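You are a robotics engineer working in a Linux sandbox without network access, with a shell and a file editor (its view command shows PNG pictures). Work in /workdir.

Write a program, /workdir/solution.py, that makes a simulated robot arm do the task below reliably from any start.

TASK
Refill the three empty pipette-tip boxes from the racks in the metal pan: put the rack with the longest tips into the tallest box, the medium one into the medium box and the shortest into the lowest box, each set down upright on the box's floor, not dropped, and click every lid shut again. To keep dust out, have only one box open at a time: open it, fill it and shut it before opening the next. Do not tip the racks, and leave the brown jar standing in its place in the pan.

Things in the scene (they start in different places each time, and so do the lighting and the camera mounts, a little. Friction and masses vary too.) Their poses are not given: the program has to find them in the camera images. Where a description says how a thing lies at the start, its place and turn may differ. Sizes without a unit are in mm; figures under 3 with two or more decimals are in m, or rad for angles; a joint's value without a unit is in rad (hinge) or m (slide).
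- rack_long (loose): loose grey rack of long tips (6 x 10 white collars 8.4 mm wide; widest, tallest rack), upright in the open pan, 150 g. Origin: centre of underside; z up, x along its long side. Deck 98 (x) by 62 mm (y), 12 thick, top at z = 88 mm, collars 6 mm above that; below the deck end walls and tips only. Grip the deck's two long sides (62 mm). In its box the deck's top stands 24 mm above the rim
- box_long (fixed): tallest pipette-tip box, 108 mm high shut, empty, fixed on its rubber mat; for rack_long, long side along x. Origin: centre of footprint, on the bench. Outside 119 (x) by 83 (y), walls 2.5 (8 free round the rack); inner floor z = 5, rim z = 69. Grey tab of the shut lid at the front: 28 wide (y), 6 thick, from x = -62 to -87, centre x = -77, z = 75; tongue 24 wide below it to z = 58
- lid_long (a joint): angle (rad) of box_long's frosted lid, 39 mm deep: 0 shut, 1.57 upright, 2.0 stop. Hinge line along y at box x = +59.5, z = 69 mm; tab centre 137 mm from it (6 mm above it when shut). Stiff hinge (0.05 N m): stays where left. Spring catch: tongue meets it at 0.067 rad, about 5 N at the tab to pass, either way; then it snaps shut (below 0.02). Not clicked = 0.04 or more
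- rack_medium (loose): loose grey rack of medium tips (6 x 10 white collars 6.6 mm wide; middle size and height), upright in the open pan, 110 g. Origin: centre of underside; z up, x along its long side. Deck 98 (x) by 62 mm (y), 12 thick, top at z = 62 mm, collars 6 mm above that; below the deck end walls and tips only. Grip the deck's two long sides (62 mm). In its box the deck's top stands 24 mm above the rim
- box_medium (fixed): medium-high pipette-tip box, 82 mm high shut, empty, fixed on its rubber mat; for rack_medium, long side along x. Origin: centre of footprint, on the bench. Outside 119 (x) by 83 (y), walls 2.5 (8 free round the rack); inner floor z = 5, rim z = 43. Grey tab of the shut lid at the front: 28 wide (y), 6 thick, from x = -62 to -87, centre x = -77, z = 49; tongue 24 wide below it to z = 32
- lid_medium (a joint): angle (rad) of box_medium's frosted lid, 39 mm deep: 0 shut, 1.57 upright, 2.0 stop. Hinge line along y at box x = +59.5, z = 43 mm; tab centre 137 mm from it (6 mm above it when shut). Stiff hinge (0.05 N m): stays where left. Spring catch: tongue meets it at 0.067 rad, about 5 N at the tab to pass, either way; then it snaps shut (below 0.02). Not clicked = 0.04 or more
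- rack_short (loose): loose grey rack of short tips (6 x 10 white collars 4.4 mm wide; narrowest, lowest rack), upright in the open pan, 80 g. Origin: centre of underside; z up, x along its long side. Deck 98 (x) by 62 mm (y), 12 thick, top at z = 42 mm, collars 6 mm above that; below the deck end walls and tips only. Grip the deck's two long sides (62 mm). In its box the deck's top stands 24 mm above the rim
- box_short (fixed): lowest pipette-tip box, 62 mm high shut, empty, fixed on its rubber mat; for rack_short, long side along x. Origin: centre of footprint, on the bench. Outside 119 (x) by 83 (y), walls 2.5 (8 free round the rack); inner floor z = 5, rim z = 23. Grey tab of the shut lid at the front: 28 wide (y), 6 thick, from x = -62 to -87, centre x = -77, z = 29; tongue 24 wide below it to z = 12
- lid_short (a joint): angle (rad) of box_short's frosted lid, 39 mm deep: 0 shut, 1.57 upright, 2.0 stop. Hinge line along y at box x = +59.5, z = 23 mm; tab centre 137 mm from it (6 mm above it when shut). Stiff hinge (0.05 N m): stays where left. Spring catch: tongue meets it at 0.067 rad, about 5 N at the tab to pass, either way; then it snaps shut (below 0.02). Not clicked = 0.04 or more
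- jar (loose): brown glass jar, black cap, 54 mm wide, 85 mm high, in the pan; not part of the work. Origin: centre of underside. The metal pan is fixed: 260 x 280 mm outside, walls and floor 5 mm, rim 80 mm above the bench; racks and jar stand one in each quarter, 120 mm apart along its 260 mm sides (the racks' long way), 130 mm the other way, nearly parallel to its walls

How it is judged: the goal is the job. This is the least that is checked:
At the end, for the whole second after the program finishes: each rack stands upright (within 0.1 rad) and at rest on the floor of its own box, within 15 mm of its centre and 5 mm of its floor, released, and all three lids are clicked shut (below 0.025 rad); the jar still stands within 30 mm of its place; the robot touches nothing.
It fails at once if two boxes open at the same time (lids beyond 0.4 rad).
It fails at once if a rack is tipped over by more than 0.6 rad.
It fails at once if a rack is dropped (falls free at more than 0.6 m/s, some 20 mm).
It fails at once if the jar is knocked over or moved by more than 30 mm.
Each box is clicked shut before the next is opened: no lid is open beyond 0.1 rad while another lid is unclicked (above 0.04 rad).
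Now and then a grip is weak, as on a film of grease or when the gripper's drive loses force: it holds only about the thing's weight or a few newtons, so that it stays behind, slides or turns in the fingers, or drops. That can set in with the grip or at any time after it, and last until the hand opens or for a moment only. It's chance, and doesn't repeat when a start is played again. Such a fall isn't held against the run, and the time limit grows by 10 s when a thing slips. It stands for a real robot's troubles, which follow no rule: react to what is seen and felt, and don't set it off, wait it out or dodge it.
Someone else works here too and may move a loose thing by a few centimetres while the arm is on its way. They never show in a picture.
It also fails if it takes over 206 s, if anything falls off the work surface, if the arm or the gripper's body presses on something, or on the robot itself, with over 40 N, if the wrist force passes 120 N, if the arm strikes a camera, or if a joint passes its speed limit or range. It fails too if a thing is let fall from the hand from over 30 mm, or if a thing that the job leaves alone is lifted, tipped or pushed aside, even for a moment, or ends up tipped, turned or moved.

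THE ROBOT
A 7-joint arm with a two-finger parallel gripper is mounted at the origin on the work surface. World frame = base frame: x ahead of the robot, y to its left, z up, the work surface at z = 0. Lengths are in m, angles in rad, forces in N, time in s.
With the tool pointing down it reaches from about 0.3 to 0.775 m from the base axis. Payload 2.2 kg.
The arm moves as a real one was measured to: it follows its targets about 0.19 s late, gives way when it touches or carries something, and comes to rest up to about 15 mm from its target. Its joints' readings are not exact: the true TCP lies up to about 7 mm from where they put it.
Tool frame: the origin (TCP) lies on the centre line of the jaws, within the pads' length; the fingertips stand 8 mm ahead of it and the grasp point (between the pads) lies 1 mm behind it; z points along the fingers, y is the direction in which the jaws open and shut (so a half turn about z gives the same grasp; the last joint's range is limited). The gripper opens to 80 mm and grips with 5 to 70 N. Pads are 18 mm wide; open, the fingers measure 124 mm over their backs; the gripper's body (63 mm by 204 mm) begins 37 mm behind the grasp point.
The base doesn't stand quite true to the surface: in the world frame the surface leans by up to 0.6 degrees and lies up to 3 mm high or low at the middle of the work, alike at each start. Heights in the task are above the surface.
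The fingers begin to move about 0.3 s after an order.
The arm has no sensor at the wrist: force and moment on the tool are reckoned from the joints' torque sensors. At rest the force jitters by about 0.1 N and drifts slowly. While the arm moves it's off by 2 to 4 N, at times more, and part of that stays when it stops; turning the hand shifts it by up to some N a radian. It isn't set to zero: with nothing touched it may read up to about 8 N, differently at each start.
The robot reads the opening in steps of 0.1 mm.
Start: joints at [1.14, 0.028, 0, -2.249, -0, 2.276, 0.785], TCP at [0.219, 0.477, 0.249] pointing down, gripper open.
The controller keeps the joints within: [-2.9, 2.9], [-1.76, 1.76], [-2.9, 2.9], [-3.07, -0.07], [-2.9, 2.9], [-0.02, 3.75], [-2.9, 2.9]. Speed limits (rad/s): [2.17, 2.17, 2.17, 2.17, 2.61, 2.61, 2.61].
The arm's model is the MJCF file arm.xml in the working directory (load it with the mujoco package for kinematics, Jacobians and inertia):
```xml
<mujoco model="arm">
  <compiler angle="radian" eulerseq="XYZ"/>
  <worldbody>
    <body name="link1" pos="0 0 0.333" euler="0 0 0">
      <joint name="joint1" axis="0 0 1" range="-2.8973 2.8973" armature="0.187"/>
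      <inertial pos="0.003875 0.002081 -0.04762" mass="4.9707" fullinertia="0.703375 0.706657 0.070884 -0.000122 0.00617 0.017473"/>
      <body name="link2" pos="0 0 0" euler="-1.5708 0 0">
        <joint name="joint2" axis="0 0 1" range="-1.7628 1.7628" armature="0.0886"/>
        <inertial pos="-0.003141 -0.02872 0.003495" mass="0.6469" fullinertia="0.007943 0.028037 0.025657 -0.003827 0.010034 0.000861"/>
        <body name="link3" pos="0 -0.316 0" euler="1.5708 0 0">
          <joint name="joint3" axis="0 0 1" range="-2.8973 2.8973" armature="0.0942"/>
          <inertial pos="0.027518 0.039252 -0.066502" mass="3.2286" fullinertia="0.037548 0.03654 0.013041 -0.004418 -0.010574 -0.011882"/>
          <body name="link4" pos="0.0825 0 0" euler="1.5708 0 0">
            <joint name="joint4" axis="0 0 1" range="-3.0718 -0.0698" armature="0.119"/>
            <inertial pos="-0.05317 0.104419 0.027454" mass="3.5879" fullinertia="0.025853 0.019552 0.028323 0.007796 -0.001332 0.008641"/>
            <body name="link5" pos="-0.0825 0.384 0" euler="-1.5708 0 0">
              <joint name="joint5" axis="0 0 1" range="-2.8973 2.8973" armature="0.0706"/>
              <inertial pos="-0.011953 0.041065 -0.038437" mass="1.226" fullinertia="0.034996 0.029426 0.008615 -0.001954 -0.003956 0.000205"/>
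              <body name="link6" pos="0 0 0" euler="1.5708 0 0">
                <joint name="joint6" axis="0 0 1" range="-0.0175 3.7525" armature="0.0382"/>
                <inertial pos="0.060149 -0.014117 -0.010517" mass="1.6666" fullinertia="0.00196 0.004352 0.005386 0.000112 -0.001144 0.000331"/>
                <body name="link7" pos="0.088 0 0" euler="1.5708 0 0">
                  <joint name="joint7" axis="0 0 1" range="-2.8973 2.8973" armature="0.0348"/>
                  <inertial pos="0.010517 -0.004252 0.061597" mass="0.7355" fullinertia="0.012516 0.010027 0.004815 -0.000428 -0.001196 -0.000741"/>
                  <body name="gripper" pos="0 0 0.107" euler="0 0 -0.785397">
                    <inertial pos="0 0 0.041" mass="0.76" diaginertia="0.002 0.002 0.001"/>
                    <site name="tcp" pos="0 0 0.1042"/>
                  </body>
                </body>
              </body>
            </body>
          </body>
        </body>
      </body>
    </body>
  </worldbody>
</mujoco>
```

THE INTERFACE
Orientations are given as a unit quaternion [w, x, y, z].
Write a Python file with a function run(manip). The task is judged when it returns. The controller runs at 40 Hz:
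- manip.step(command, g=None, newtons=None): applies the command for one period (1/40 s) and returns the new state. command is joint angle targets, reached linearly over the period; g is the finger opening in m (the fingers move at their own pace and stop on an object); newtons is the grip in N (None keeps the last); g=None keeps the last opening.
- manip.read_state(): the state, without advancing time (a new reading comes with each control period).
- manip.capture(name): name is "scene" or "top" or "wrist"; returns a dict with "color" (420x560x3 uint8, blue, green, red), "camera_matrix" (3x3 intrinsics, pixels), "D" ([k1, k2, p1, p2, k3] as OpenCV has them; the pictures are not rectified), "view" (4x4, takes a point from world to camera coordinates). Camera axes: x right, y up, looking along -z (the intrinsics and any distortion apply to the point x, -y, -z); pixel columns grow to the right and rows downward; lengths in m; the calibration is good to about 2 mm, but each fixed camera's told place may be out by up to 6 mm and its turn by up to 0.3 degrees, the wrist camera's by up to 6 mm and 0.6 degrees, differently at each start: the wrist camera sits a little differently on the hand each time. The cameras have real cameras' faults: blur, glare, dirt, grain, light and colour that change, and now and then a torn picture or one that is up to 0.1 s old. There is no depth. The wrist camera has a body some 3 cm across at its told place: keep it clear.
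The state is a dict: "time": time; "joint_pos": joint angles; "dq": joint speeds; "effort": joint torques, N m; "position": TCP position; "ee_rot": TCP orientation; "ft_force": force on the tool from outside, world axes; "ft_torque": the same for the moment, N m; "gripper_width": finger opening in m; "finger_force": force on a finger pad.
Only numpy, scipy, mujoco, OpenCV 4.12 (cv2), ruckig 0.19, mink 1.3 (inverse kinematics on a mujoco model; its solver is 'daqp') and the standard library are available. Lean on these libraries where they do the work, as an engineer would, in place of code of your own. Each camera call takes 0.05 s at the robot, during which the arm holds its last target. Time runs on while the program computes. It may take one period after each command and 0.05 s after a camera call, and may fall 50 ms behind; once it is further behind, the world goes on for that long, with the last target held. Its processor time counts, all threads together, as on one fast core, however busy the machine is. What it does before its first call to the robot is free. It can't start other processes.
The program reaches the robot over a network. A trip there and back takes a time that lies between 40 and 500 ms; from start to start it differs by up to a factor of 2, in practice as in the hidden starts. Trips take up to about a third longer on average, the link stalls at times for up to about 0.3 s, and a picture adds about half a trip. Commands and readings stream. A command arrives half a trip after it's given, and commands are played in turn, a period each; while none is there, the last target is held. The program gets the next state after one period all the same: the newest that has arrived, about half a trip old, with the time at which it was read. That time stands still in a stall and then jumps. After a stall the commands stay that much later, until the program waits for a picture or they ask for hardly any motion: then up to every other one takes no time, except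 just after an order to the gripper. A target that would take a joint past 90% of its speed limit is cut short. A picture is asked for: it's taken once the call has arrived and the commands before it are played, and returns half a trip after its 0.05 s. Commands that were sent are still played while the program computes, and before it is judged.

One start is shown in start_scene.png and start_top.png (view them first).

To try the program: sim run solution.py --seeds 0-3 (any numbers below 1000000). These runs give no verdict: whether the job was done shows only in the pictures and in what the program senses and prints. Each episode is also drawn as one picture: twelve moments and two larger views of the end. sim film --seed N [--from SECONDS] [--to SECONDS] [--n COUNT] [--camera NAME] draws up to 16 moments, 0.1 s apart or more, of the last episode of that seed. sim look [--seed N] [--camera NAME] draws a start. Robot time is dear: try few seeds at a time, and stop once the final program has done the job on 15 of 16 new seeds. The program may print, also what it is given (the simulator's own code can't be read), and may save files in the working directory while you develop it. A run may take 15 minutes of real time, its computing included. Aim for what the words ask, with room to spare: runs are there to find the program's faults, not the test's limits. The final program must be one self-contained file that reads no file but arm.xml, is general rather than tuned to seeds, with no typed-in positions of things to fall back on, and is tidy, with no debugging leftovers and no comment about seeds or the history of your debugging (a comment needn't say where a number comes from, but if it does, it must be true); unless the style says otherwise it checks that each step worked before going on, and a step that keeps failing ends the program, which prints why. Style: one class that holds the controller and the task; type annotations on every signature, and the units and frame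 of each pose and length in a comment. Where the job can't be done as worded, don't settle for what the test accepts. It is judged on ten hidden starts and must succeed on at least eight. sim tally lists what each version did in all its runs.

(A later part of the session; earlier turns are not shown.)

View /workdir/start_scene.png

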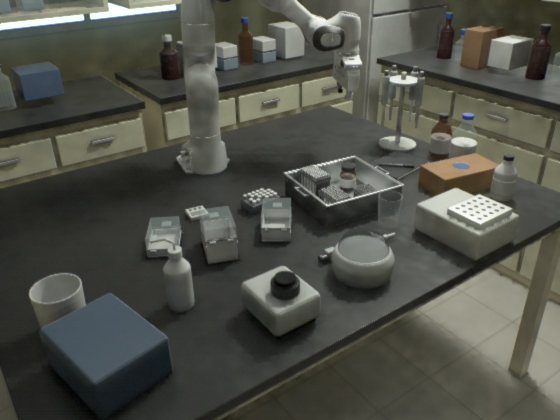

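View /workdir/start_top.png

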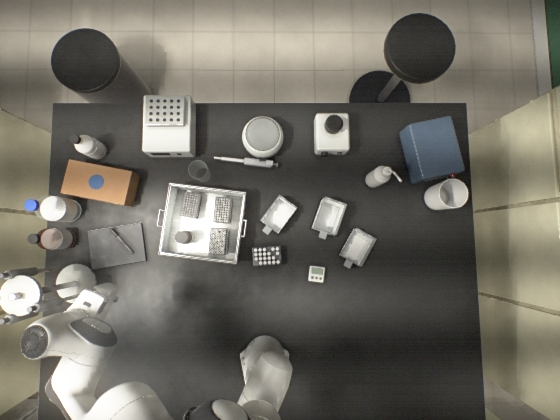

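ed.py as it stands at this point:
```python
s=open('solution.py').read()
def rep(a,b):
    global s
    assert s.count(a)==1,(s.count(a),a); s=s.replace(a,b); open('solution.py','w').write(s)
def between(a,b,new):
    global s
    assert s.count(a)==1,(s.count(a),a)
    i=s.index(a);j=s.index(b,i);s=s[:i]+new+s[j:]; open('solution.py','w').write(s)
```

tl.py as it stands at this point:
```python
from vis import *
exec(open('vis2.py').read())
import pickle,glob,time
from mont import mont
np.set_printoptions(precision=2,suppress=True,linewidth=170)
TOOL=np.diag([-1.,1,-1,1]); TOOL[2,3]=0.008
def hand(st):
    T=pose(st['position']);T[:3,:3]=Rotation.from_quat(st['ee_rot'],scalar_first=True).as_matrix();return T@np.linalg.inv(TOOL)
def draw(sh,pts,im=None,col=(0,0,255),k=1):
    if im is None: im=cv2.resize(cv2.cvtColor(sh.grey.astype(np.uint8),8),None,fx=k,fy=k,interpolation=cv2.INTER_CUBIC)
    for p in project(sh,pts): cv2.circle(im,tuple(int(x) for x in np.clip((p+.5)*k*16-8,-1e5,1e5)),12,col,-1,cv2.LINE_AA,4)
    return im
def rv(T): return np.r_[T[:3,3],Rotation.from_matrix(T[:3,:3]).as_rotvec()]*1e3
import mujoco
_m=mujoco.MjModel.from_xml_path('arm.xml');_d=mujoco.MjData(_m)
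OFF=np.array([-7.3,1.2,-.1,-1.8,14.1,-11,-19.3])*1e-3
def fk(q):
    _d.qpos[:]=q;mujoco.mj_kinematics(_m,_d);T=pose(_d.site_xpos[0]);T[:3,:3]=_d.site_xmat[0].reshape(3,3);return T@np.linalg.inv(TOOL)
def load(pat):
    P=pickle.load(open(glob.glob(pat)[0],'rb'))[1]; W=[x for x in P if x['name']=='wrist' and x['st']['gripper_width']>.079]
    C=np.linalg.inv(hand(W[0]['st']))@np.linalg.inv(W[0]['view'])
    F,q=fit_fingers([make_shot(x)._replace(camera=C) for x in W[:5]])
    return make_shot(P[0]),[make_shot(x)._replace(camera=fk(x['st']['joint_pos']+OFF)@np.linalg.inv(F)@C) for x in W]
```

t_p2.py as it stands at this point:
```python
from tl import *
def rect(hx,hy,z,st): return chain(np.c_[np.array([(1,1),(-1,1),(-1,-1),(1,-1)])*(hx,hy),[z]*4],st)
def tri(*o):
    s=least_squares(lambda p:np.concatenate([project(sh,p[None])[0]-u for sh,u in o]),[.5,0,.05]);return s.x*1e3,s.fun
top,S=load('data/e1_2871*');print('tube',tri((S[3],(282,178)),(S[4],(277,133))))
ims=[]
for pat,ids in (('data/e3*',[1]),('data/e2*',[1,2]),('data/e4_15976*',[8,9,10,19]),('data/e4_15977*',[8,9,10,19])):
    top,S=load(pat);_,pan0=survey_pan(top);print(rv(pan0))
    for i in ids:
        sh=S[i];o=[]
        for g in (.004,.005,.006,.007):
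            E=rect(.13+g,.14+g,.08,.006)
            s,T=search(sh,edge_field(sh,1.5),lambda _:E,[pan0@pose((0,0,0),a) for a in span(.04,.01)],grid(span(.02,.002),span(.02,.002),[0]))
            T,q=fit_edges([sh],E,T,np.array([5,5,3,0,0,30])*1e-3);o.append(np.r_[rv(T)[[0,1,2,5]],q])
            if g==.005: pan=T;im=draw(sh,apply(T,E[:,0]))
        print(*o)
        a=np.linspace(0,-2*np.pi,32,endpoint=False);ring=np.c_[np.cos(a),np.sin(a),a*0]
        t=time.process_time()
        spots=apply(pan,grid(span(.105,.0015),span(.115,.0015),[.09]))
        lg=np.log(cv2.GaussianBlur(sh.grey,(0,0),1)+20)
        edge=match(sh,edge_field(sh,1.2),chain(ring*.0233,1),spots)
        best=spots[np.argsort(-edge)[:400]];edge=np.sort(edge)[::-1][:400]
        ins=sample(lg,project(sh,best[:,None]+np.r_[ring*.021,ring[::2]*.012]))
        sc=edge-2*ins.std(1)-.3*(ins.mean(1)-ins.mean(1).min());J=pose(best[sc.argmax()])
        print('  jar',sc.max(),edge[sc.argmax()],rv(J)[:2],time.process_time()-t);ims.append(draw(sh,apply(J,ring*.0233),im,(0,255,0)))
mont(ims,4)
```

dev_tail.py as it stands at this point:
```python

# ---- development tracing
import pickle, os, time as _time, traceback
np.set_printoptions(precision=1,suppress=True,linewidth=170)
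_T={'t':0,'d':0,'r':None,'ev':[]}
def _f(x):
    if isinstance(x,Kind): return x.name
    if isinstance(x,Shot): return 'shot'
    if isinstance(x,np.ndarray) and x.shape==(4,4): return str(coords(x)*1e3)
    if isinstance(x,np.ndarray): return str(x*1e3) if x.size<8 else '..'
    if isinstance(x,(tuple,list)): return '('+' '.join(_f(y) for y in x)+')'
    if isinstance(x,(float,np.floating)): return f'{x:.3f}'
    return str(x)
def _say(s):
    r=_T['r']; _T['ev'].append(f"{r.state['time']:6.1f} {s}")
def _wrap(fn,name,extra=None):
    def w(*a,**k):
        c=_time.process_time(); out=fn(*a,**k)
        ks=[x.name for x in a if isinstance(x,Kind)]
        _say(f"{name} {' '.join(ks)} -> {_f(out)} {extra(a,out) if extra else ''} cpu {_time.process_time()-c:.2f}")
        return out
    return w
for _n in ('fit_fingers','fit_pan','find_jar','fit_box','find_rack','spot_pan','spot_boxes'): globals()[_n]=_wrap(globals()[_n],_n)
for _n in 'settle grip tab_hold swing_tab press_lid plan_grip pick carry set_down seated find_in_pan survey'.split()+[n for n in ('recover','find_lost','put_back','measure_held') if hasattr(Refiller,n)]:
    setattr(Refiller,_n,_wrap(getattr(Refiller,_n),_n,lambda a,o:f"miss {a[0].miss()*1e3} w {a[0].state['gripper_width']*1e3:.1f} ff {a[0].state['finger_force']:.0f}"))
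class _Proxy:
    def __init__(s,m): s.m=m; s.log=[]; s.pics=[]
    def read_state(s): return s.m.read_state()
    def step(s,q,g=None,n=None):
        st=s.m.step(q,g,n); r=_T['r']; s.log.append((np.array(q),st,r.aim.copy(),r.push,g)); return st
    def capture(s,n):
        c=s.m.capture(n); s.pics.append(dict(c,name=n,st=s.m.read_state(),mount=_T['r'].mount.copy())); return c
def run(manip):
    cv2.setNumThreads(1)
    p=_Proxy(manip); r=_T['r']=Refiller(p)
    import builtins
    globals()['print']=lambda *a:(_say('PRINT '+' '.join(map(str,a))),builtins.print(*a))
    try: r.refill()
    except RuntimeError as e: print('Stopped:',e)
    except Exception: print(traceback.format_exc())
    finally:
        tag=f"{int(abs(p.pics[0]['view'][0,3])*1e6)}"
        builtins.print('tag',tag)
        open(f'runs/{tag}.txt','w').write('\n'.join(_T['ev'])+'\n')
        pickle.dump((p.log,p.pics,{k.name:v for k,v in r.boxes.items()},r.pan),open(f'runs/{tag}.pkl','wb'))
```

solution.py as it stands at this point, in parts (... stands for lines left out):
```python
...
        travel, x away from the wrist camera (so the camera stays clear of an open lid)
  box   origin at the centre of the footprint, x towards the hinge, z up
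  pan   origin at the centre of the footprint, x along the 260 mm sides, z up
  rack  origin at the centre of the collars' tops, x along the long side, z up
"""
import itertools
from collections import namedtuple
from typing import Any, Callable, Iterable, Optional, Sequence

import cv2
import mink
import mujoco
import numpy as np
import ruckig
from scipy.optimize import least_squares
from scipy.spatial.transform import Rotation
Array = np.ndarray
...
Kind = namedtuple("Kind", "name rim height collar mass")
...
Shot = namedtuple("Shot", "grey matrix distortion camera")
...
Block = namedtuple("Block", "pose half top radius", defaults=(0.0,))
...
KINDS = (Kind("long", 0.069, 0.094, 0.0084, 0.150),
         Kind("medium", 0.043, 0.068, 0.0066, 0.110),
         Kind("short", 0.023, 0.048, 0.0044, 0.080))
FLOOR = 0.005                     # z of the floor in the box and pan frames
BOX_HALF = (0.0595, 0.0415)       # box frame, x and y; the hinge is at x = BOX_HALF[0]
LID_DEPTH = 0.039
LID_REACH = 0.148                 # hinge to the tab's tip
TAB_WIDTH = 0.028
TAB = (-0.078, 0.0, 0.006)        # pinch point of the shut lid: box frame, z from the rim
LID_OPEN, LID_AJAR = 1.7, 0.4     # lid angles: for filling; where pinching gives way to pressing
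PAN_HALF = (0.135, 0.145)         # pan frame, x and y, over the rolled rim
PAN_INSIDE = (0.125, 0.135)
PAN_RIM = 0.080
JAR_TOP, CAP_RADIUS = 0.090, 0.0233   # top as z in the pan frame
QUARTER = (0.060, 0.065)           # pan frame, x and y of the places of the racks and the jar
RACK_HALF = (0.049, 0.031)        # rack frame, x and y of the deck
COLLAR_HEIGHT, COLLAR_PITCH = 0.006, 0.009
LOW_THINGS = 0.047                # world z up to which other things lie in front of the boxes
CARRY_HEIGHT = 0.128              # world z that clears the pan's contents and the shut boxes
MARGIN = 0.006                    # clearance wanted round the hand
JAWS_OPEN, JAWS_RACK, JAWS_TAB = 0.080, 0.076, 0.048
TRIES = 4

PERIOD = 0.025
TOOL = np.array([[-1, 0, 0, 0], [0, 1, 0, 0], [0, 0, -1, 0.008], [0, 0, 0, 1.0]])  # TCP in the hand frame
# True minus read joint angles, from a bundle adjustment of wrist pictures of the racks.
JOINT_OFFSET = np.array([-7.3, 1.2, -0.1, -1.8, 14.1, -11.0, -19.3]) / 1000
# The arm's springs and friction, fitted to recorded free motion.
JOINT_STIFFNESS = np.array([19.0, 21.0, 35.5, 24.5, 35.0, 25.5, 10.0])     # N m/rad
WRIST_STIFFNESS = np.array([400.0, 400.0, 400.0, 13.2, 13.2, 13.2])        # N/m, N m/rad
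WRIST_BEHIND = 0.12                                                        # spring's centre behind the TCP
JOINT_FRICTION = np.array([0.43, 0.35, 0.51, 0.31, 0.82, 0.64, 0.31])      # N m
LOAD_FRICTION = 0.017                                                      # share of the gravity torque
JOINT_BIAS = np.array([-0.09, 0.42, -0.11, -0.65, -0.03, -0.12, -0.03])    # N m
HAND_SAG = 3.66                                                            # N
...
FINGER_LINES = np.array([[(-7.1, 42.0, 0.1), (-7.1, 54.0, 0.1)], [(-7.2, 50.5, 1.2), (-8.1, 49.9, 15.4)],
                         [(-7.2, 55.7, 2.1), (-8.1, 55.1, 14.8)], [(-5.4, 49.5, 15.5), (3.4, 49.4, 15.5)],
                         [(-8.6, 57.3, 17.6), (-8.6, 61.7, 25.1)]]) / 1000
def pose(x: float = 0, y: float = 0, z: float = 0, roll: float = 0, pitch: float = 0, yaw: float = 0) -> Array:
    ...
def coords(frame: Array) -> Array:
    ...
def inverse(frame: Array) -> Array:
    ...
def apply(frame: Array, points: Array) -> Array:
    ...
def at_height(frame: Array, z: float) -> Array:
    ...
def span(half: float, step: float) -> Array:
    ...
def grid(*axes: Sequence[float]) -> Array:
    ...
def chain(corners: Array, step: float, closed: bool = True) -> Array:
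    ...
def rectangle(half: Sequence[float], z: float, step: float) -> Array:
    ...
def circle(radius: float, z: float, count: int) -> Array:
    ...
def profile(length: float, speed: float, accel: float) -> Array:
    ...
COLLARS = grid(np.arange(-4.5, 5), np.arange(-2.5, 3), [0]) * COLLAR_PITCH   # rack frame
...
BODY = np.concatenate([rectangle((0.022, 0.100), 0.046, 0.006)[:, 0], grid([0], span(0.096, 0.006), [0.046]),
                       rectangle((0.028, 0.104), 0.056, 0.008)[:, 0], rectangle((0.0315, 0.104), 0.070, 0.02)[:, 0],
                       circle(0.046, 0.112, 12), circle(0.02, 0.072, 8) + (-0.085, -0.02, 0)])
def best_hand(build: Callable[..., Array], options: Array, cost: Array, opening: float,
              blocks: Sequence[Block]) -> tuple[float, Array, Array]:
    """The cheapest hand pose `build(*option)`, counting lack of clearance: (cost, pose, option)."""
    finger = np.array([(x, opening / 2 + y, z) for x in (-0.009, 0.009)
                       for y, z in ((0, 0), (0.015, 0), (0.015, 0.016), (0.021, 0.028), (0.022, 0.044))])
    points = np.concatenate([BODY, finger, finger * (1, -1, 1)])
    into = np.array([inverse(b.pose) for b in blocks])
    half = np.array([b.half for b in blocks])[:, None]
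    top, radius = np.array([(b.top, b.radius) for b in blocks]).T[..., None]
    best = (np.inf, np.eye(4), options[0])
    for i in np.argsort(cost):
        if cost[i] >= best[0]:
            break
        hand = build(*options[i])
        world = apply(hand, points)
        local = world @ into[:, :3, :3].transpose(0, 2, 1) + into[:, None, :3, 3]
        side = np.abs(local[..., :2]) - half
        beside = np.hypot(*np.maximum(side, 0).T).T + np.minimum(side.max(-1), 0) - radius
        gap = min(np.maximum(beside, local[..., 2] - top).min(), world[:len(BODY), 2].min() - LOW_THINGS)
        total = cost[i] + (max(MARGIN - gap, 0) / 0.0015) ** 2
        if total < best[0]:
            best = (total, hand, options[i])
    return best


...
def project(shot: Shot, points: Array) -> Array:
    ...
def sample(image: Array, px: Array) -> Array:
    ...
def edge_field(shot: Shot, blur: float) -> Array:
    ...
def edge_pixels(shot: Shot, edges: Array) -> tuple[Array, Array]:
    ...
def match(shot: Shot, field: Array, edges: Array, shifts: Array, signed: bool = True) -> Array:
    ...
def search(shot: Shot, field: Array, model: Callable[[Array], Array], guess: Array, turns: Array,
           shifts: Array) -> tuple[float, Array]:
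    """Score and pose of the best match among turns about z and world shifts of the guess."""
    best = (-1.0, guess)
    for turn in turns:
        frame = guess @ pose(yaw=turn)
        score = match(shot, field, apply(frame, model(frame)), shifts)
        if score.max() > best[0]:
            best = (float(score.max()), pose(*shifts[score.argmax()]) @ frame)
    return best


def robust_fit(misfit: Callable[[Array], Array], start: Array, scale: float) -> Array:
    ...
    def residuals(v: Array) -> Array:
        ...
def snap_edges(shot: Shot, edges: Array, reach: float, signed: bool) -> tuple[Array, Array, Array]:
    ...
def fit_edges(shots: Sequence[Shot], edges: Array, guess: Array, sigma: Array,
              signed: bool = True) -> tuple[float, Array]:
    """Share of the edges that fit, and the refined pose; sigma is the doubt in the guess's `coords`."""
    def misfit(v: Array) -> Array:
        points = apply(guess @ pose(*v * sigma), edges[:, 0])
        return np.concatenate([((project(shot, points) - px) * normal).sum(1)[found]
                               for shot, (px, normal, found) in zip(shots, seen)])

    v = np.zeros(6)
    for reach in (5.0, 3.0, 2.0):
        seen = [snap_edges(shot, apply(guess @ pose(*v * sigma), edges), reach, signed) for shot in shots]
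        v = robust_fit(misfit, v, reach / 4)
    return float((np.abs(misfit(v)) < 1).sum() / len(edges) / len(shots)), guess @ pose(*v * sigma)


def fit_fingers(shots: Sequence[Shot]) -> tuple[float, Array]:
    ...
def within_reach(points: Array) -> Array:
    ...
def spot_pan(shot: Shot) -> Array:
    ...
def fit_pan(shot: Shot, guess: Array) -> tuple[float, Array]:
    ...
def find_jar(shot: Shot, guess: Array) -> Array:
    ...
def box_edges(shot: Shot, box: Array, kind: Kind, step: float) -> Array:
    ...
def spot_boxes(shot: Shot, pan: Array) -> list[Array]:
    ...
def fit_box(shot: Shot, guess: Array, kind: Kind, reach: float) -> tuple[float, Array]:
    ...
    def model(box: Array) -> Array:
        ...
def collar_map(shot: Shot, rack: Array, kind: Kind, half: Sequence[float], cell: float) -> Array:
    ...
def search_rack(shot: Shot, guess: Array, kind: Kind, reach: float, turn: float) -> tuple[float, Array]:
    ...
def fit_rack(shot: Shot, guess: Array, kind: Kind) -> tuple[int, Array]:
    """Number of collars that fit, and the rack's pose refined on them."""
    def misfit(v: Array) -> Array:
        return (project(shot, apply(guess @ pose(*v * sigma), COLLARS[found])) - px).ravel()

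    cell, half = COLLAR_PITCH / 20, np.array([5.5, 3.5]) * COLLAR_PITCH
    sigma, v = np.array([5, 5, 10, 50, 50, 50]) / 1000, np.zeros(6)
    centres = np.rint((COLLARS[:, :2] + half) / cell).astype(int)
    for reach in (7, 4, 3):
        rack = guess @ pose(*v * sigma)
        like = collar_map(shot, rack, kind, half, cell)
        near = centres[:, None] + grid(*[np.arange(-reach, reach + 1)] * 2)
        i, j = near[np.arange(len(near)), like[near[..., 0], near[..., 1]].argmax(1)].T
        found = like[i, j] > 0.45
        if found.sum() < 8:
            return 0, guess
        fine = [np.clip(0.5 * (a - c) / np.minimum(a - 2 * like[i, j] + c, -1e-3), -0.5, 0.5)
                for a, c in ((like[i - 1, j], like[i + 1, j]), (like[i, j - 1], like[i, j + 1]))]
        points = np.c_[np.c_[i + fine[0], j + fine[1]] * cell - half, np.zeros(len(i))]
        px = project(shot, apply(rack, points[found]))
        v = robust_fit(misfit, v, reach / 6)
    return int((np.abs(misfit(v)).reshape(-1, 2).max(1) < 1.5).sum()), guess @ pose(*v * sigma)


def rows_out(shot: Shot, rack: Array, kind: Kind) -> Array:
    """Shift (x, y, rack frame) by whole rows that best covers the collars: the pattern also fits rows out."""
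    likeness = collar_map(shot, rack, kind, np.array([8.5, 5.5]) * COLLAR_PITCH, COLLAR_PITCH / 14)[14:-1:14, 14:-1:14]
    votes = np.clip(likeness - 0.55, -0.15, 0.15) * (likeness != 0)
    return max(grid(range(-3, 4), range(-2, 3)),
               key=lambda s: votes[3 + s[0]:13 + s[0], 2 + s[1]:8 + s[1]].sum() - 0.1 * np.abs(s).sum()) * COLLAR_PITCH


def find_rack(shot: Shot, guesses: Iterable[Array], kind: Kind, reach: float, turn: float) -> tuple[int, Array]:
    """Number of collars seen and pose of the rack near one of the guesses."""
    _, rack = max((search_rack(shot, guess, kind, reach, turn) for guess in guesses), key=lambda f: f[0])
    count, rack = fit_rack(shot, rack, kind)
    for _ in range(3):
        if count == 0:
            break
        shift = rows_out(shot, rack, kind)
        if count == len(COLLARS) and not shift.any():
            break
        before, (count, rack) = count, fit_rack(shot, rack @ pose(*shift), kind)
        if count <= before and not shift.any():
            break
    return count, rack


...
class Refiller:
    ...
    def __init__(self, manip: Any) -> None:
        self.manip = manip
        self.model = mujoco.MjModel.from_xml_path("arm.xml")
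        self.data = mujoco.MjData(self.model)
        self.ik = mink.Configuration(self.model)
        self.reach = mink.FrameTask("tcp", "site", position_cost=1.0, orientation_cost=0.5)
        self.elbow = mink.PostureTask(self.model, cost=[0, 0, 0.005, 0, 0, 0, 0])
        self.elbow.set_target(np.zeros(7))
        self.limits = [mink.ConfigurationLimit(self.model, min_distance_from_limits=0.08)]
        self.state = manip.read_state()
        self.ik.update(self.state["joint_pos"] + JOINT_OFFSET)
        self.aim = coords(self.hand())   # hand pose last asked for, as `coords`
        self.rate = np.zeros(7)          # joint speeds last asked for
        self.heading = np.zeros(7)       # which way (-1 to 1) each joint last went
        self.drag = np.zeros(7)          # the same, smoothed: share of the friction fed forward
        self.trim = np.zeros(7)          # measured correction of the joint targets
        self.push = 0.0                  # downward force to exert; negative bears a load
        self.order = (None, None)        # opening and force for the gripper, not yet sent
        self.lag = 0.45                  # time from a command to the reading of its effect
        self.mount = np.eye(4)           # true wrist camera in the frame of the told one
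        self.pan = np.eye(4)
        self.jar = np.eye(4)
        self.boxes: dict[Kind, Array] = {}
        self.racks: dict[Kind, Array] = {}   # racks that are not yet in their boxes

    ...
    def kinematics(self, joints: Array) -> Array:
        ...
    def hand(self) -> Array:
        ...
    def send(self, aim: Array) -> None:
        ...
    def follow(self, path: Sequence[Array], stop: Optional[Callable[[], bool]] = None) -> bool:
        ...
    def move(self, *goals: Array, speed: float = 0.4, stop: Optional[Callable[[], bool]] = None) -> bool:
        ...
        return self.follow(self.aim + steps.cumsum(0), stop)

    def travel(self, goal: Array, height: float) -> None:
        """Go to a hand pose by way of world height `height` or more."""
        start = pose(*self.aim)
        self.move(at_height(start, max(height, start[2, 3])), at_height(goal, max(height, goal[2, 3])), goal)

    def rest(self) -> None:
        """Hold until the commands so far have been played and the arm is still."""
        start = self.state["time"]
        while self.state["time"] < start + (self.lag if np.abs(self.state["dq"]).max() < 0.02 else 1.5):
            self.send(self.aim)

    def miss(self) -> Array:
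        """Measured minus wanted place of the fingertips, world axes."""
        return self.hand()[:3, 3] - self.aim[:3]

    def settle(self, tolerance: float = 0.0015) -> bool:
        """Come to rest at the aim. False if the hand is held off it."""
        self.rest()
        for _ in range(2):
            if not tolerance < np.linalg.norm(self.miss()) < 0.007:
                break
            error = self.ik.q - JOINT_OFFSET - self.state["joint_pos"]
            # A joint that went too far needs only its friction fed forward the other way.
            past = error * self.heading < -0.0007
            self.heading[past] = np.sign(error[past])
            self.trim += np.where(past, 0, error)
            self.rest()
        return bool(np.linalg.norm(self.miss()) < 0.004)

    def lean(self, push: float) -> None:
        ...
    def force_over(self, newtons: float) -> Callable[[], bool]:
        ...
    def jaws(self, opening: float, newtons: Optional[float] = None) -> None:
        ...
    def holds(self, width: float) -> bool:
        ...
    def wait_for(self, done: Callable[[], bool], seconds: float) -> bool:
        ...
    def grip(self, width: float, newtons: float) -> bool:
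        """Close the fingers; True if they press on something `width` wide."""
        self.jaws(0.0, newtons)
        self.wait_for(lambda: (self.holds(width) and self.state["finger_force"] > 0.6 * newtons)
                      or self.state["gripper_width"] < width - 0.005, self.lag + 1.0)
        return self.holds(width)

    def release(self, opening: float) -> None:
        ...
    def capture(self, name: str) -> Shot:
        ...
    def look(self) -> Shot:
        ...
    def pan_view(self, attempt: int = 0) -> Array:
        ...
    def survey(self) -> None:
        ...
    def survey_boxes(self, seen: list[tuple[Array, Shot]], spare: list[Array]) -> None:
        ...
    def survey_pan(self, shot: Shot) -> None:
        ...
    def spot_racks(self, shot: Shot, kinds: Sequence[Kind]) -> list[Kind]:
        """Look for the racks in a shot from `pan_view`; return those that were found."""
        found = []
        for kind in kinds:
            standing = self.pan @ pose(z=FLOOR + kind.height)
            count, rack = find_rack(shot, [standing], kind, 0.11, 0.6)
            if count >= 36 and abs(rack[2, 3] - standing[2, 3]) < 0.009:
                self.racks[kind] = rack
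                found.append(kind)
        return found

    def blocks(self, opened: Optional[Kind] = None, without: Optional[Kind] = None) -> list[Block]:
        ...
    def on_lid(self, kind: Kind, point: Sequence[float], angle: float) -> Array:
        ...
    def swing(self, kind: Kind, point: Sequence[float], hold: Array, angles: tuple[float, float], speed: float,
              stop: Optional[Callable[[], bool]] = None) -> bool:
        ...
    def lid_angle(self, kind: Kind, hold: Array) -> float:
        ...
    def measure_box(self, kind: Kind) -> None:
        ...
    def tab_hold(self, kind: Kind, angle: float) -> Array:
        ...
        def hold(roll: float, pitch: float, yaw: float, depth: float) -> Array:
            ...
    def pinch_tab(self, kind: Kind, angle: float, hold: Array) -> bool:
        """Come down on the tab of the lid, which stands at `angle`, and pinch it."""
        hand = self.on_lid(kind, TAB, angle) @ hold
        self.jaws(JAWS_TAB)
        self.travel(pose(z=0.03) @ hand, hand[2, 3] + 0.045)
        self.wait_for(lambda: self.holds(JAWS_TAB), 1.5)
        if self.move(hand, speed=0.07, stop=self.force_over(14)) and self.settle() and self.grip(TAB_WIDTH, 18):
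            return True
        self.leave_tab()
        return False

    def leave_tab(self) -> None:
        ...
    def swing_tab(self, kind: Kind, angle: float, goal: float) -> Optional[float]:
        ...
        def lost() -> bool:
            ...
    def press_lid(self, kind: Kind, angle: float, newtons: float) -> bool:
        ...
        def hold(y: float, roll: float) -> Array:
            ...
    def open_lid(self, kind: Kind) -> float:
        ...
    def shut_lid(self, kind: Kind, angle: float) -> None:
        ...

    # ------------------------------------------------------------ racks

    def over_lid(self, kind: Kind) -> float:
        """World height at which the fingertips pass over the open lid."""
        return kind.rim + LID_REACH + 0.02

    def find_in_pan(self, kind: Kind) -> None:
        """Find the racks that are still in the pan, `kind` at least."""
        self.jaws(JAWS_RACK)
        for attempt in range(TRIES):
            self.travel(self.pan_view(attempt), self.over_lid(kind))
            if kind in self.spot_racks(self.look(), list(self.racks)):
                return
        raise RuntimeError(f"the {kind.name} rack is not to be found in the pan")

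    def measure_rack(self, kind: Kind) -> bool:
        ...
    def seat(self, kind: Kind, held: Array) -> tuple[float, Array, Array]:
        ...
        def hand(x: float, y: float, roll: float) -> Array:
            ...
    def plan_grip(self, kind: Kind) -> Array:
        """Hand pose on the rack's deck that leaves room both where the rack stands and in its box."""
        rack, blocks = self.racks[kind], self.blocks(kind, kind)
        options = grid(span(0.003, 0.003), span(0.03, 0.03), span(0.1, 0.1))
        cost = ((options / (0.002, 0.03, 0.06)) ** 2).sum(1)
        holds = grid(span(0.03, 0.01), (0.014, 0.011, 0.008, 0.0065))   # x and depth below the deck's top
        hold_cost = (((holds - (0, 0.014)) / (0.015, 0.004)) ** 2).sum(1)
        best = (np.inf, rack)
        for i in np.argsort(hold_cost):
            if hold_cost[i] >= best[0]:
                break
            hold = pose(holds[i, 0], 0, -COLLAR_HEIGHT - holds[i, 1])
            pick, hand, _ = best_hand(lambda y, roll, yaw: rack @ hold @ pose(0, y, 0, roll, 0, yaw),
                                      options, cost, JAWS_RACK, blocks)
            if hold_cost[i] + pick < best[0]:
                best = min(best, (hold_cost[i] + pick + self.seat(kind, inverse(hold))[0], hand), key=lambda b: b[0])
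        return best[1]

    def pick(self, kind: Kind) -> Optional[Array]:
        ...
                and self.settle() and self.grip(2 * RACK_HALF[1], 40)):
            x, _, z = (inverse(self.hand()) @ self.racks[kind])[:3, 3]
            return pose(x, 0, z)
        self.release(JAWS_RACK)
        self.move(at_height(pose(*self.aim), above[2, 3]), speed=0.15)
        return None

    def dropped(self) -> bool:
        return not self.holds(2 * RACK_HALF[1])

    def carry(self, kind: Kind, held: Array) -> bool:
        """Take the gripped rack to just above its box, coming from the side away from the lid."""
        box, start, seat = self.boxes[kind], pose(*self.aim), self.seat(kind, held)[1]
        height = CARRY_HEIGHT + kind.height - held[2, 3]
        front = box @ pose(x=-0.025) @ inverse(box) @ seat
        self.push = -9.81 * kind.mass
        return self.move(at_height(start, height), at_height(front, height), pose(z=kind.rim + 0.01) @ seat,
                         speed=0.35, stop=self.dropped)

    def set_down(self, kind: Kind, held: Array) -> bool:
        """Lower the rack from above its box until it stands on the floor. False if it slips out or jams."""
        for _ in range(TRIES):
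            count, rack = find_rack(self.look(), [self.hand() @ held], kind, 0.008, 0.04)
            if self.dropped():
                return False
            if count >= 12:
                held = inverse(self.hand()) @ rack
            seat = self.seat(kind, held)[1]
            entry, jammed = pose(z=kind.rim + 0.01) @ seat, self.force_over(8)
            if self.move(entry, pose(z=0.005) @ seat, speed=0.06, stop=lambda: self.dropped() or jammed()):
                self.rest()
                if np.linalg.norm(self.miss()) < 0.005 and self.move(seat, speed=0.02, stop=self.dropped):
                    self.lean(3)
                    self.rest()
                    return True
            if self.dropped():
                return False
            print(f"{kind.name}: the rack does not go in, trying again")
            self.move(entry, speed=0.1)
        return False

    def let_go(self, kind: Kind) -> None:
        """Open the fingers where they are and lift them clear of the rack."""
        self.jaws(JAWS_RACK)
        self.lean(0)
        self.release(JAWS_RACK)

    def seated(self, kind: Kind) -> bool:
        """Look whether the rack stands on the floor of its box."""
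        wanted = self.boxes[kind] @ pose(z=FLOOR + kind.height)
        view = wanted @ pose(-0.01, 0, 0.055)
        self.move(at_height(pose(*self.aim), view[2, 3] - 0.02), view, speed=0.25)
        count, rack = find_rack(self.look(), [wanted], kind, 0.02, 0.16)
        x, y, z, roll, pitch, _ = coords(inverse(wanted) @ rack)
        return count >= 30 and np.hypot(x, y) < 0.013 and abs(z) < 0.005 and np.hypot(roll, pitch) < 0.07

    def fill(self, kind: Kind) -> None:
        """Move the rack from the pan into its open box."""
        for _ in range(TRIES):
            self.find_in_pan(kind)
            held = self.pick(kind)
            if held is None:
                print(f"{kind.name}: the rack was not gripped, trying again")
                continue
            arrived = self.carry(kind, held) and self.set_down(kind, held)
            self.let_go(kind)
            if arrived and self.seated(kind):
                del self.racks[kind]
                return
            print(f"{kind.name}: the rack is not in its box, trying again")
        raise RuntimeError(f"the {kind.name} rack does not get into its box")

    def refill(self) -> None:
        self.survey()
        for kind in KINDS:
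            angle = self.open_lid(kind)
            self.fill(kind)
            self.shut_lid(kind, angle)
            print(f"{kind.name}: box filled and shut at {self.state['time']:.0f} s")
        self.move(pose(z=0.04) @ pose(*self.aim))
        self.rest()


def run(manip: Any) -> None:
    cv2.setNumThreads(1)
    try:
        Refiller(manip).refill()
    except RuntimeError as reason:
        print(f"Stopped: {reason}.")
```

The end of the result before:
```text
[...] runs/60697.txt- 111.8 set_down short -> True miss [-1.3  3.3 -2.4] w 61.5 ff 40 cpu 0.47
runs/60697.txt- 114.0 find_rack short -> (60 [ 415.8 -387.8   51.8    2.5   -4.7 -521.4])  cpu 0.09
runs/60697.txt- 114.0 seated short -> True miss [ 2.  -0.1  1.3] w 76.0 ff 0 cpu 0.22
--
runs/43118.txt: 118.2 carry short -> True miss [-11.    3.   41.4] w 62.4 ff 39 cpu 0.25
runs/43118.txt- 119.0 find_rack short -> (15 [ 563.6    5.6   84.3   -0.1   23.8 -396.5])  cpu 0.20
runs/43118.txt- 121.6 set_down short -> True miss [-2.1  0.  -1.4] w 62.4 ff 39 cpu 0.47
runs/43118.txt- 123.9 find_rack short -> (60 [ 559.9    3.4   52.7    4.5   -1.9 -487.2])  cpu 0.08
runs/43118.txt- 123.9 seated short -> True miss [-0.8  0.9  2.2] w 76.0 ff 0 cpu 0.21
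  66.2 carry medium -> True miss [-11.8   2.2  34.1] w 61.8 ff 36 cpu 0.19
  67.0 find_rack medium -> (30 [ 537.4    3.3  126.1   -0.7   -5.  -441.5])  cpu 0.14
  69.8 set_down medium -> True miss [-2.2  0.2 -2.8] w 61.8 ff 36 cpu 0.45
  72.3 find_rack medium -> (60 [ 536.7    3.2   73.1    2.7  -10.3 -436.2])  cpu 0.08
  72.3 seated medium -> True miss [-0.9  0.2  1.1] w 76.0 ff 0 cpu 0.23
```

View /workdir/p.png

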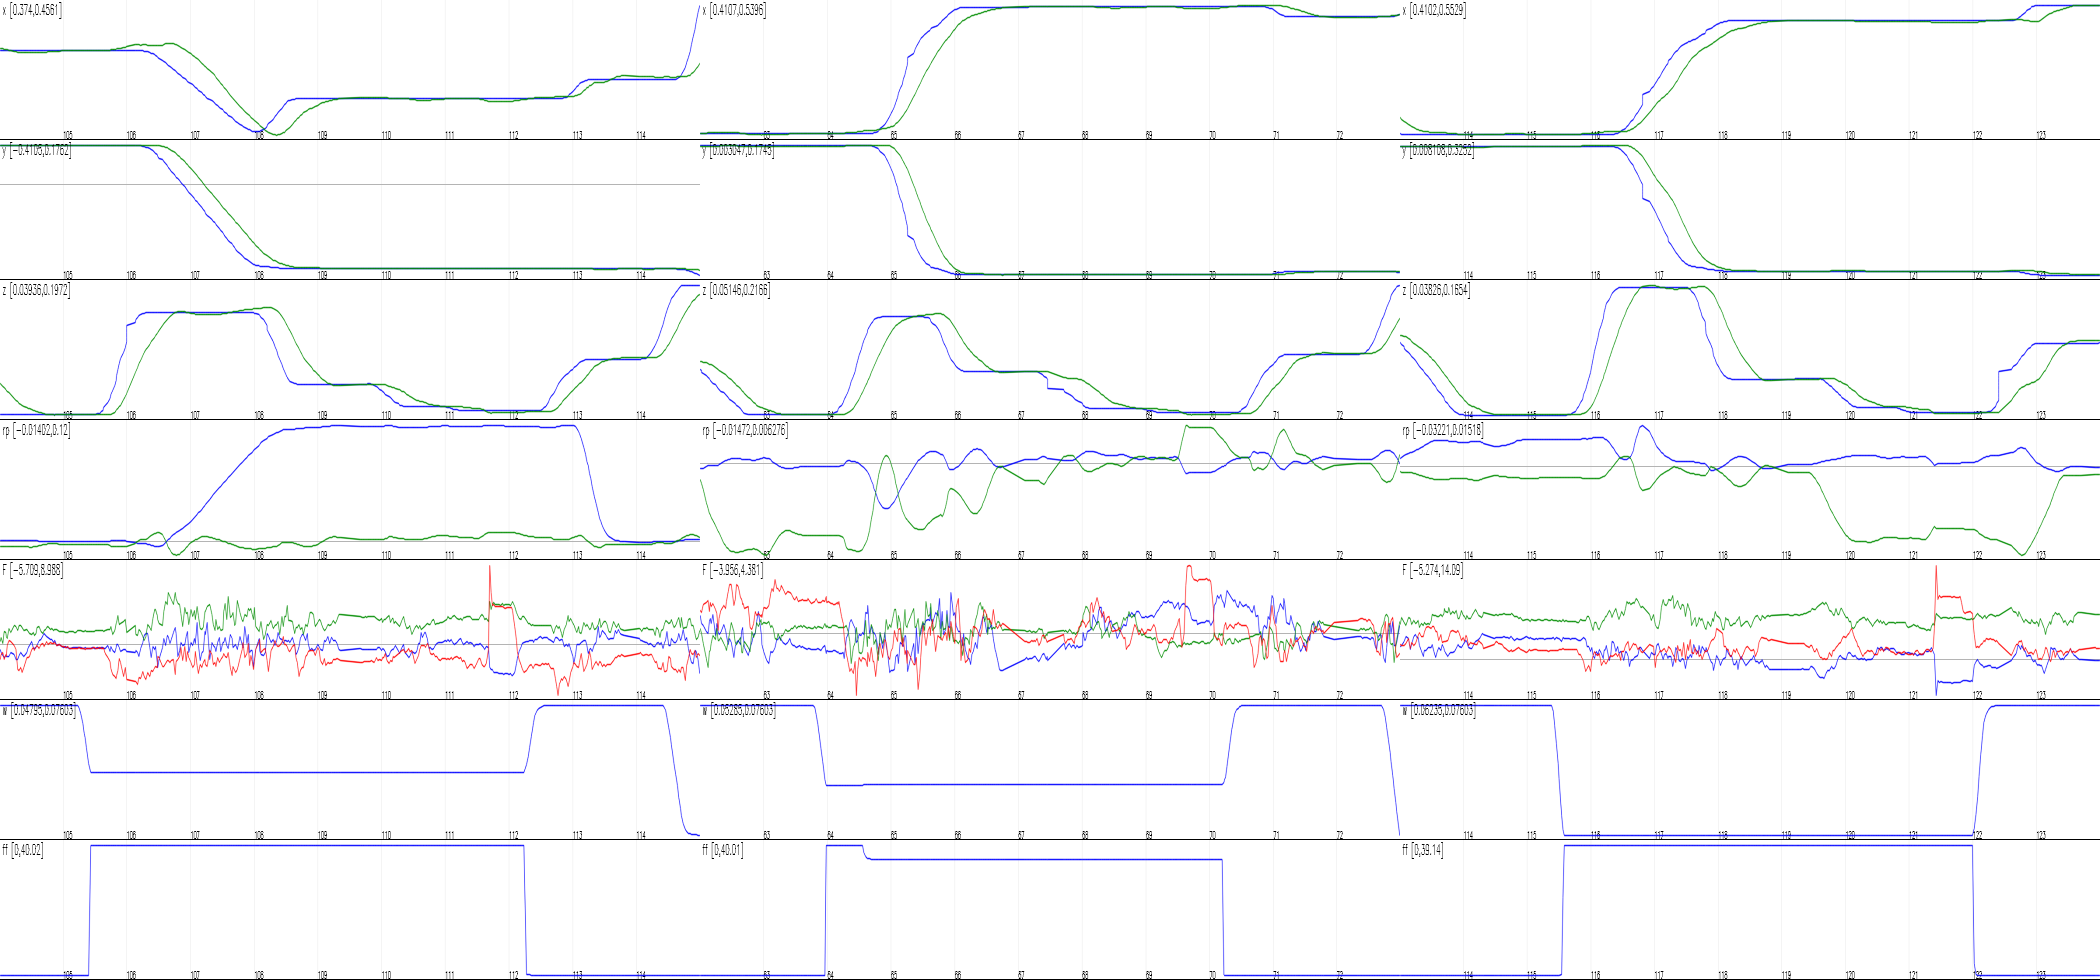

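```bash
cd /workdir; python - <<'E'
from ed import *
between("    def rest(self)","    def miss(self)",'''    def rest(self) -> None:
        """Hold until the commands so far have been played and the arm is still.

        A stalled link also makes the arm pause, so off its aim it must stay still for longer.
        """
        start = since = self.state["time"]
        joints = self.state["joint_pos"]
        while self.state["time"] < start + 2.5:
            self.send(self.aim)
            now = self.state["time"]
            if np.abs(self.state["joint_pos"] - joints).max() > 0.001:
                since, joints = now, self.state["joint_pos"]
            if now > start + LAG and now > since + (0.1 if np.linalg.norm(self.miss()) < 0.002 else 0.4):
                return

''')
rep("        self.lag = 0.45                  # time from a command to the reading of its effect\n","")
rep("self.lag + 1.0","LAG + 1.2")
rep("PERIOD = 0.025\n","PERIOD = 0.025\nLAG = 0.45                        # usual time from a command to the reading of its effect\n")
rep("if not tolerance < np.linalg.norm(self.miss()) < 0.007:","if not tolerance < np.linalg.norm(self.miss()) < 0.005:")
rep("JAWS_OPEN, JAWS_RACK, JAWS_TAB = 0.080, 0.076, 0.048","JAWS_RACK, JAWS_TAB = 0.076, 0.048   # openings for the approach\nRACK_GRIP, TAB_GRIP = 40.0, 25.0")
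rep("self.grip(TAB_WIDTH, 18)","self.grip(TAB_WIDTH, TAB_GRIP)")
between("def find_rack(","    for _ in range(3):\n        if count == 0",'''def find_rack(shot: Shot, guess: Array, kind: Kind, reach: float, turn: float) -> tuple[int, Array]:
    """Number of collars seen and pose of the rack within `reach` and `turn` of the guess."""
    count, rack = fit_rack(shot, search_rack(shot, guess, kind, reach, turn), kind)
''')
rep('''-> tuple[float, Array]:
    """Score and pose of the best 6 x 10''','''-> Array:
    """Pose of the best 6 x 10''')
rep('''yaw=yaw))
    return best
''','''yaw=yaw))
    return best[1]
''')
rep("Callable, Iterable, Optional","Callable, Optional")
rep("find_rack(shot, [standing],","find_rack(shot, standing,")
between("    def find_in_pan(","    def seat(",'''    def find_in_pan(self, kind: Kind) -> bool:
        """Look for the racks that should be in the pan; True if `kind` is among them."""
        self.jaws(JAWS_RACK)
        for attempt in range(2):
            self.travel(self.pan_view(attempt), self.over_lid(kind))
            if kind in self.spot_racks(self.look(), list(self.racks)):
                return True
        return False

    def find_lost(self, kind: Kind) -> bool:
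        """Look for a rack that slipped, round where it was last known, standing or leaning."""
        x, y = self.racks[kind][:2, 3]
        azimuth = np.arctan2(y, x)
        others = ([rack for other, rack in self.racks.items() if other != kind]
                  + [box @ pose(z=FLOOR + other.height) for other, box in self.boxes.items()
                     if other not in self.racks])
        leans = sorted(grid(span(0.35, 0.35), span(0.35, 0.35)), key=np.linalg.norm)
        for side in (0.02, -0.06):
            self.travel(pose(x, y, 0.27, yaw=azimuth - 0.1) @ pose(-0.015, side), self.over_lid(kind))
            shot = self.look()
            for (roll, pitch), z in itertools.product(leans, (0.01, 0.045, 0.085)):
                # Of its two ways round, the rack is taken the one that joint 7 can reach.
                guess = pose(x, y, kind.height + z, roll, pitch, azimuth - 0.1) @ pose(yaw=-0.95)
                count, rack = find_rack(shot, guess, kind, 0.11, np.pi / 2)
                if count >= 42 and all(np.linalg.norm(rack[:3, 3] - other[:3, 3]) > 0.04 for other in others):
                    self.racks[kind] = rack
                    return True
        return False

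    def measure_rack(self, kind: Kind) -> bool:
        """Refine the rack's pose from close above it, following it if it has been moved."""
        for _ in range(TRIES):
            x, y, z, _, _, yaw = coords(self.racks[kind])
            heights = max(z + 0.05, CARRY_HEIGHT - 0.01) + grid(np.arange(6) * 0.02)
            view = best_hand(lambda height: pose(x, y, height, yaw=yaw), heights, 20 * heights[:, 0], JAWS_RACK,
                             self.blocks(kind, kind))[1]
            self.travel(view, min(self.aim[2], self.over_lid(kind)))
            count, rack = find_rack(self.look(), self.racks[kind], kind, 0.05, 0.4)
            if count < 30 or abs(rack[2, 3] - z) > 0.012:
                return False
            moved = np.linalg.norm(rack[:2, 3] - (x, y))
            self.racks[kind] = rack
            if moved < 0.008 and count >= 42:
                return True
        return False

''')
rep("(0.014, 0.011, 0.008, 0.0065))","(0.017, 0.014, 0.011, 0.008, 0.0065))")
rep("(((holds - (0, 0.014)) / (0.015, 0.004)) ** 2)","(((holds - (0, 0.017)) / (0.015, 0.005)) ** 2)")
rep("        return best[1]\n\n    def pick(","        return best[1]\n\n    def pick(")
between("    def pick(","    def refill(",'''    def dropped(self) -> bool:
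        """Whether the fingers hold neither the deck nor, after a slide, the collars."""
        return self.state["gripper_width"] < 0.040

    def in_hand(self, kind: Kind, held: Array) -> Array:
        """The rack's pose in the hand frame as the wrist camera sees it; `held` if it can't be made out."""
        shot = self.look()
        for slide, pitch in ((0, 0), (0.010, 0), (0.005, 0.25), (0.005, -0.25)):
            if self.dropped():
                break
            count, rack = find_rack(shot, self.hand() @ pose(z=-slide, pitch=pitch) @ held, kind, 0.008, 0.12)
            if count >= 15:
                return inverse(self.hand()) @ rack
        return held

    def let_go(self) -> None:
        self.jaws(JAWS_RACK)
        self.lean(0)
        self.release(JAWS_RACK)

    def pick(self, kind: Kind) -> Optional[Array]:
        """Grip the rack and lift it a little. Its pose in the hand frame; None, and let go, if it isn't held well."""
        self.jaws(JAWS_RACK)
        if not self.measure_rack(kind):
            return None
        above, hand = pose(*self.aim), self.plan_grip(kind)
        self.wait_for(lambda: self.holds(JAWS_RACK), 1.5)
        if (self.move(hand @ pose(z=0.06), hand, speed=0.08, stop=self.force_over(12))
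                and self.settle() and self.grip(2 * RACK_HALF[1], RACK_GRIP)):
            gripped = inverse(self.hand()) @ self.racks[kind]
            self.push = -9.81 * kind.mass
            self.move(pose(z=0.012) @ hand, speed=0.06)
            held = self.in_hand(kind, gripped)
            slid, turned = gripped[2, 3] - held[2, 3], abs(coords(inverse(gripped) @ held)[4])
            if (self.holds(2 * RACK_HALF[1]) and self.state["finger_force"] > RACK_GRIP / 2
                    and slid < 0.003 and turned < 0.1):
                return held
            if not self.dropped():
                self.move(pose(z=np.clip(slid, 0, 0.012)) @ hand, speed=0.04)
                self.rest()
        self.let_go()
        self.move(pose(*self.aim) @ pose(z=0.03), above, speed=0.15)
        return None

    def carry(self, kind: Kind, held: Array) -> bool:
        """Take the rack to just above its box, coming from the side away from the lid. False if it is lost."""
        box, start, seat = self.boxes[kind], pose(*self.aim), self.seat(kind, held)[1]
        height = max(CARRY_HEIGHT + kind.height - held[2, 3], start[2, 3])
        front = box @ pose(x=-0.025) @ inverse(box) @ seat
        return self.move(at_height(start, height), at_height(front, height), pose(z=kind.rim + 0.01) @ seat,
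                         speed=0.3, stop=self.dropped)

    def set_down(self, kind: Kind, held: Array) -> bool:
        """Lower the rack from above its box until it stands on the floor. False if it is lost."""
        for _ in range(TRIES):
            held = self.in_hand(kind, held)
            if self.dropped():
                return False
            seat = self.seat(kind, held)[1]
            entry, jammed = pose(z=kind.rim + 0.01) @ seat, self.force_over(8)
            if (self.move(entry, pose(z=0.005) @ seat, speed=0.06, stop=lambda: self.dropped() or jammed())
                    and self.settle(0.002) and self.move(seat, speed=0.02, stop=self.dropped)):
                self.lean(2.5)
                self.rest()
                return True
            if self.dropped():
                return False
            print(f"{kind.name}: the rack does not go in, trying again")
            self.move(entry, speed=0.1)
        raise RuntimeError(f"the {kind.name} rack jams in its box")

    def seated(self, kind: Kind) -> bool:
        """Whether the rack was last seen standing on the floor of its box."""
        x, y, z, roll, pitch, _ = coords(inverse(self.boxes[kind]) @ self.racks[kind])
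        return bool(np.hypot(x, y) < 0.013 and abs(z - FLOOR - kind.height) < 0.005 and np.hypot(roll, pitch) < 0.07)

    def fill(self, kind: Kind) -> None:
        """Move the rack from the pan into its open box."""
        found = self.find_in_pan(kind)
        for _ in range(TRIES + 1):
            if not (found or self.find_lost(kind) or self.find_in_pan(kind)):
                raise RuntimeError(f"the {kind.name} rack is not to be found upright")
            held = None if self.seated(kind) else self.pick(kind)
            if held is not None:
                if not (self.carry(kind, held) and self.set_down(kind, held)):
                    print(f"{kind.name}: the rack slipped out of the fingers")
                self.racks[kind] = self.hand() @ held
                self.let_go()
                self.move(pose(*self.aim) @ pose(z=0.025))
            found = self.measure_rack(kind)
            if found and self.seated(kind):
                del self.racks[kind]
                return
            print(f"{kind.name}: the rack is not in its box yet, trying again")
        raise RuntimeError(f"the {kind.name} rack does not get into its box")

''')
E
sed -i "s/'recover','find_lost','put_back','measure_held'/'find_lost','in_hand','measure_rack'/" dev_tail.py
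cat > t_tilt.py <<'E'
import numpy as np,time,itertools,solution as S
from tl import load
np.set_printoptions(precision=2,suppress=True)
rng=np.random.default_rng(0)
top,W=load('data/e4_15977*');pan=S.spot_pan(top)
for i in (8,9,19,12):
  sh=W[i];p=S.fit_pan(sh,pan)[1]
  for k in S.KINDS:
    _,r=S.find_rack(sh,p@S.pose(z=.005+k.height),k,.11,.6)
    oth=[S.find_rack(sh,p@S.pose(z=.005+o.height),o,.11,.6)[1] for o in S.KINDS if o!=k]
    d=S.pose(0,0,rng.uniform(0,.05),*rng.uniform(-.45,.45,2),rng.uniform(-1.5,1.5));M=r@d@S.inverse(r)
    s2=sh._replace(camera=M@sh.camera);t=time.process_time();x,y=r[:2,3]+rng.uniform(-.04,.04,2)
    leans = sorted(S.grid(S.span(0.35, 0.35), S.span(0.35, 0.35)), key=np.linalg.norm)
    for n,((roll,pitch),z) in enumerate(itertools.product(leans,(.01,.045,.085))):
        c,q=S.find_rack(s2,S.pose(x,y,k.height+z,roll,pitch,0),k,.11,np.pi/2)
        if c>=42 and all(np.linalg.norm(q[:3,3]-(M@o)[:3,3])>.04 for o in oth): break
    print(k.name,S.coords(d)[2:],n,c,S.coords(S.inverse(M@r)@q)*1e3,round(time.process_time()-t,1))
E
OMP_NUM_THREADS=1 python t_tilt.py
```

```text
long [ 0.03 -0.21 -0.41 -1.45] 4 60 [   -0.01    -0.01     0.01    -2.22    -0.3  -3141.25] 1.1
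medium [0.03 0.21 0.04 1.31] 1 60 [-0.03 -0.06  0.15 -5.24 -0.26 -0.22] 0.5
short [ 0.04 -0.42  0.21 -0.97] 1 60 [ 0.01 -0.   -0.01  1.17 -0.28  0.12] 0.6
long [ 0.01 -0.07 -0.42 -1.13] 3 60 [-0.05 -0.03  0.07 -0.01  0.35  0.13] 0.9
medium [ 0.03 -0.1   0.45  1.44] 0 60 [ 0.05  0.07 -0.19  1.33 -2.52 -0.53] 0.3
short [ 0.03 -0.1  -0.33  0.66] 0 47 [-11.3    0.    -1.38 -35.22 403.78 -37.18] 0.5
long [ 0.02  0.35  0.39 -0.43] 12 60 [ 0.34  0.08 -0.79 -2.23 -7.69 -0.79] 3.8
medium [ 0.03 -0.15 -0.1   1.17] 0 60 [ 0.02 -0.04  0.03 48.6  15.6   1.66] 0.3
short [ 0.    0.3   0.26 -0.78] 0 60 [  0.71  -0.52  -1.79 -18.79 -14.2    1.23] 0.3
long [ 0.02 -0.31 -0.04  0.89] 15 60 [-0.01 -0.01  0.01  0.05 -0.02  0.01] 4.8
medium [ 0.02 -0.27 -0.37  0.24] 1 60 [ 0.    0.   -0.    1.63  0.48  0.16] 1.0
short [ 0.01  0.4  -0.12 -1.18] 1 45 [  -4.34    0.88   14.84 -337.17   96.41   -4.88] 0.8
```

```bash
cd /workdir; python - <<'E'
from ed import *
rep("np.array([5, 5, 10, 50, 50, 50]) / 1000","np.array([5, 5, 10, 120, 120, 50]) / 1000")
rep("abs(rack[2, 3] - z) > 0.012","abs(rack[2, 3] - z) > 0.015")
rep('''            shot = self.look()
            for (roll, pitch), z in''','''            shot, most = self.look(), 0
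            for (roll, pitch), z in''')
rep('''                if count >= 42 and all(np.linalg.norm(rack[:3, 3] - other[:3, 3]) > 0.04 for other in others):
                    self.racks[kind] = rack
                    return True
''','''                if count > max(most, 35) and all(np.linalg.norm((rack - other)[:3, 3]) > 0.04 for other in others):
                    most, self.racks[kind] = count, rack
                if most >= 54:
                    break
            if most:
                return True
''')
E
cat > par.sh <<'E'
cat solution.py dev_tail.py > dev.py
echo "$@" | tr ' ' '\n' | xargs -P 4 -I{} sh -c 'sim run dev.py --seeds {} > outs/{}.txt 2>&1'
for s in "$@"; do grep -v -e drawn -e '^1 run' -e printed: outs/$s.txt | sed 's/(forces smoothed.*limit)//'; done
E
mkdir -p outs old; rm out_*; mv runs/* old/; sh par.sh 0 11 40 33 100 101 102 103
```

```text
seed 0: ran (158.37 s, 5.12 s of it while the program computed)
  peaks : {'wrist_N': 27.69, 'joint_speed': 0.66}
    long: box filled and shut at 59 s
    medium: box filled and shut at 104 s
    short: the rack is not in its box yet, trying again
    short: the rack is not in its box yet, trying again
    short: the rack is not in its box yet, trying again
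    short: the rack is not in its box yet, trying again
    short: the rack is not in its box yet, trying again
    Stopped: the short rack does not get into its box
    tag 58027
seed 11: ran (97.68 s, 3.99 s of it while the program computed)
  peaks : {'wrist_N': 37.61, 'joint_speed': 0.9}
    long: box filled and shut at 56 s
    medium: the tab was missed or slipped, trying again
    medium: the tab was missed or slipped, trying again
    medium: the tab was missed or slipped, trying again
    medium: the tab was missed or slipped, trying again
    Stopped: the medium box's lid does not open
    tag 36421
seed 40: ran (153.87 s, 3.8 s of it while the program computed)
  peaks : {'wrist_N': 34.09, 'joint_speed': 0.64}
    long: box filled and shut at 54 s
    medium: box filled and shut at 100 s
    short: the lid is not shut yet, trying again
    short: box filled and shut at 151 s
    tag 34688
seed 33: ran (155.4 s, 4.32 s of it while the program computed)
  peaks : {'wrist_N': 33.57, 'joint_speed': 0.62}
    long: box filled and shut at 57 s
    medium: box filled and shut at 105 s
    short: box filled and shut at 152 s
    tag 51921
seed 100: ran (157.12 s, 4.31 s of it while the program computed)
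  peaks : {'wrist_N': 27.25, 'joint_speed': 0.62}
    long: box filled and shut at 56 s
    medium: box filled and shut at 106 s
    short: box filled and shut at 154 s
    tag 64361
seed 101: ran (162.53 s, 3.34 s of it while the program computed)
  peaks : {'wrist_N': 27.37, 'joint_speed': 0.63}
    long: box filled and shut at 54 s
    medium: the rack is not in its box yet, trying again
    medium: the lid is not shut yet, trying again
    medium: box filled and shut at 113 s
    short: box filled and shut at 160 s
    tag 42323
seed 102: ran (169.2 s, 4.05 s of it while the program computed)
  peaks : {'wrist_N': 34.06, 'joint_speed': 0.59}
    long: box filled and shut at 57 s
    medium: the rack is not in its box yet, trying again
    medium: the lid is not shut yet, trying again
    medium: box filled and shut at 115 s
    short: the lid is not shut yet, trying again
    short: box filled and shut at 166 s
    tag 52389
seed 103: ran (157.27 s, 3.57 s of it while the program computed)
  peaks : {'wrist_N': 36.25, 'joint_speed': 0.61}
    long: box filled and shut at 60 s
    medium: box filled and shut at 107 s
    short: box filled and shut at 154 s
    tag 44852
```

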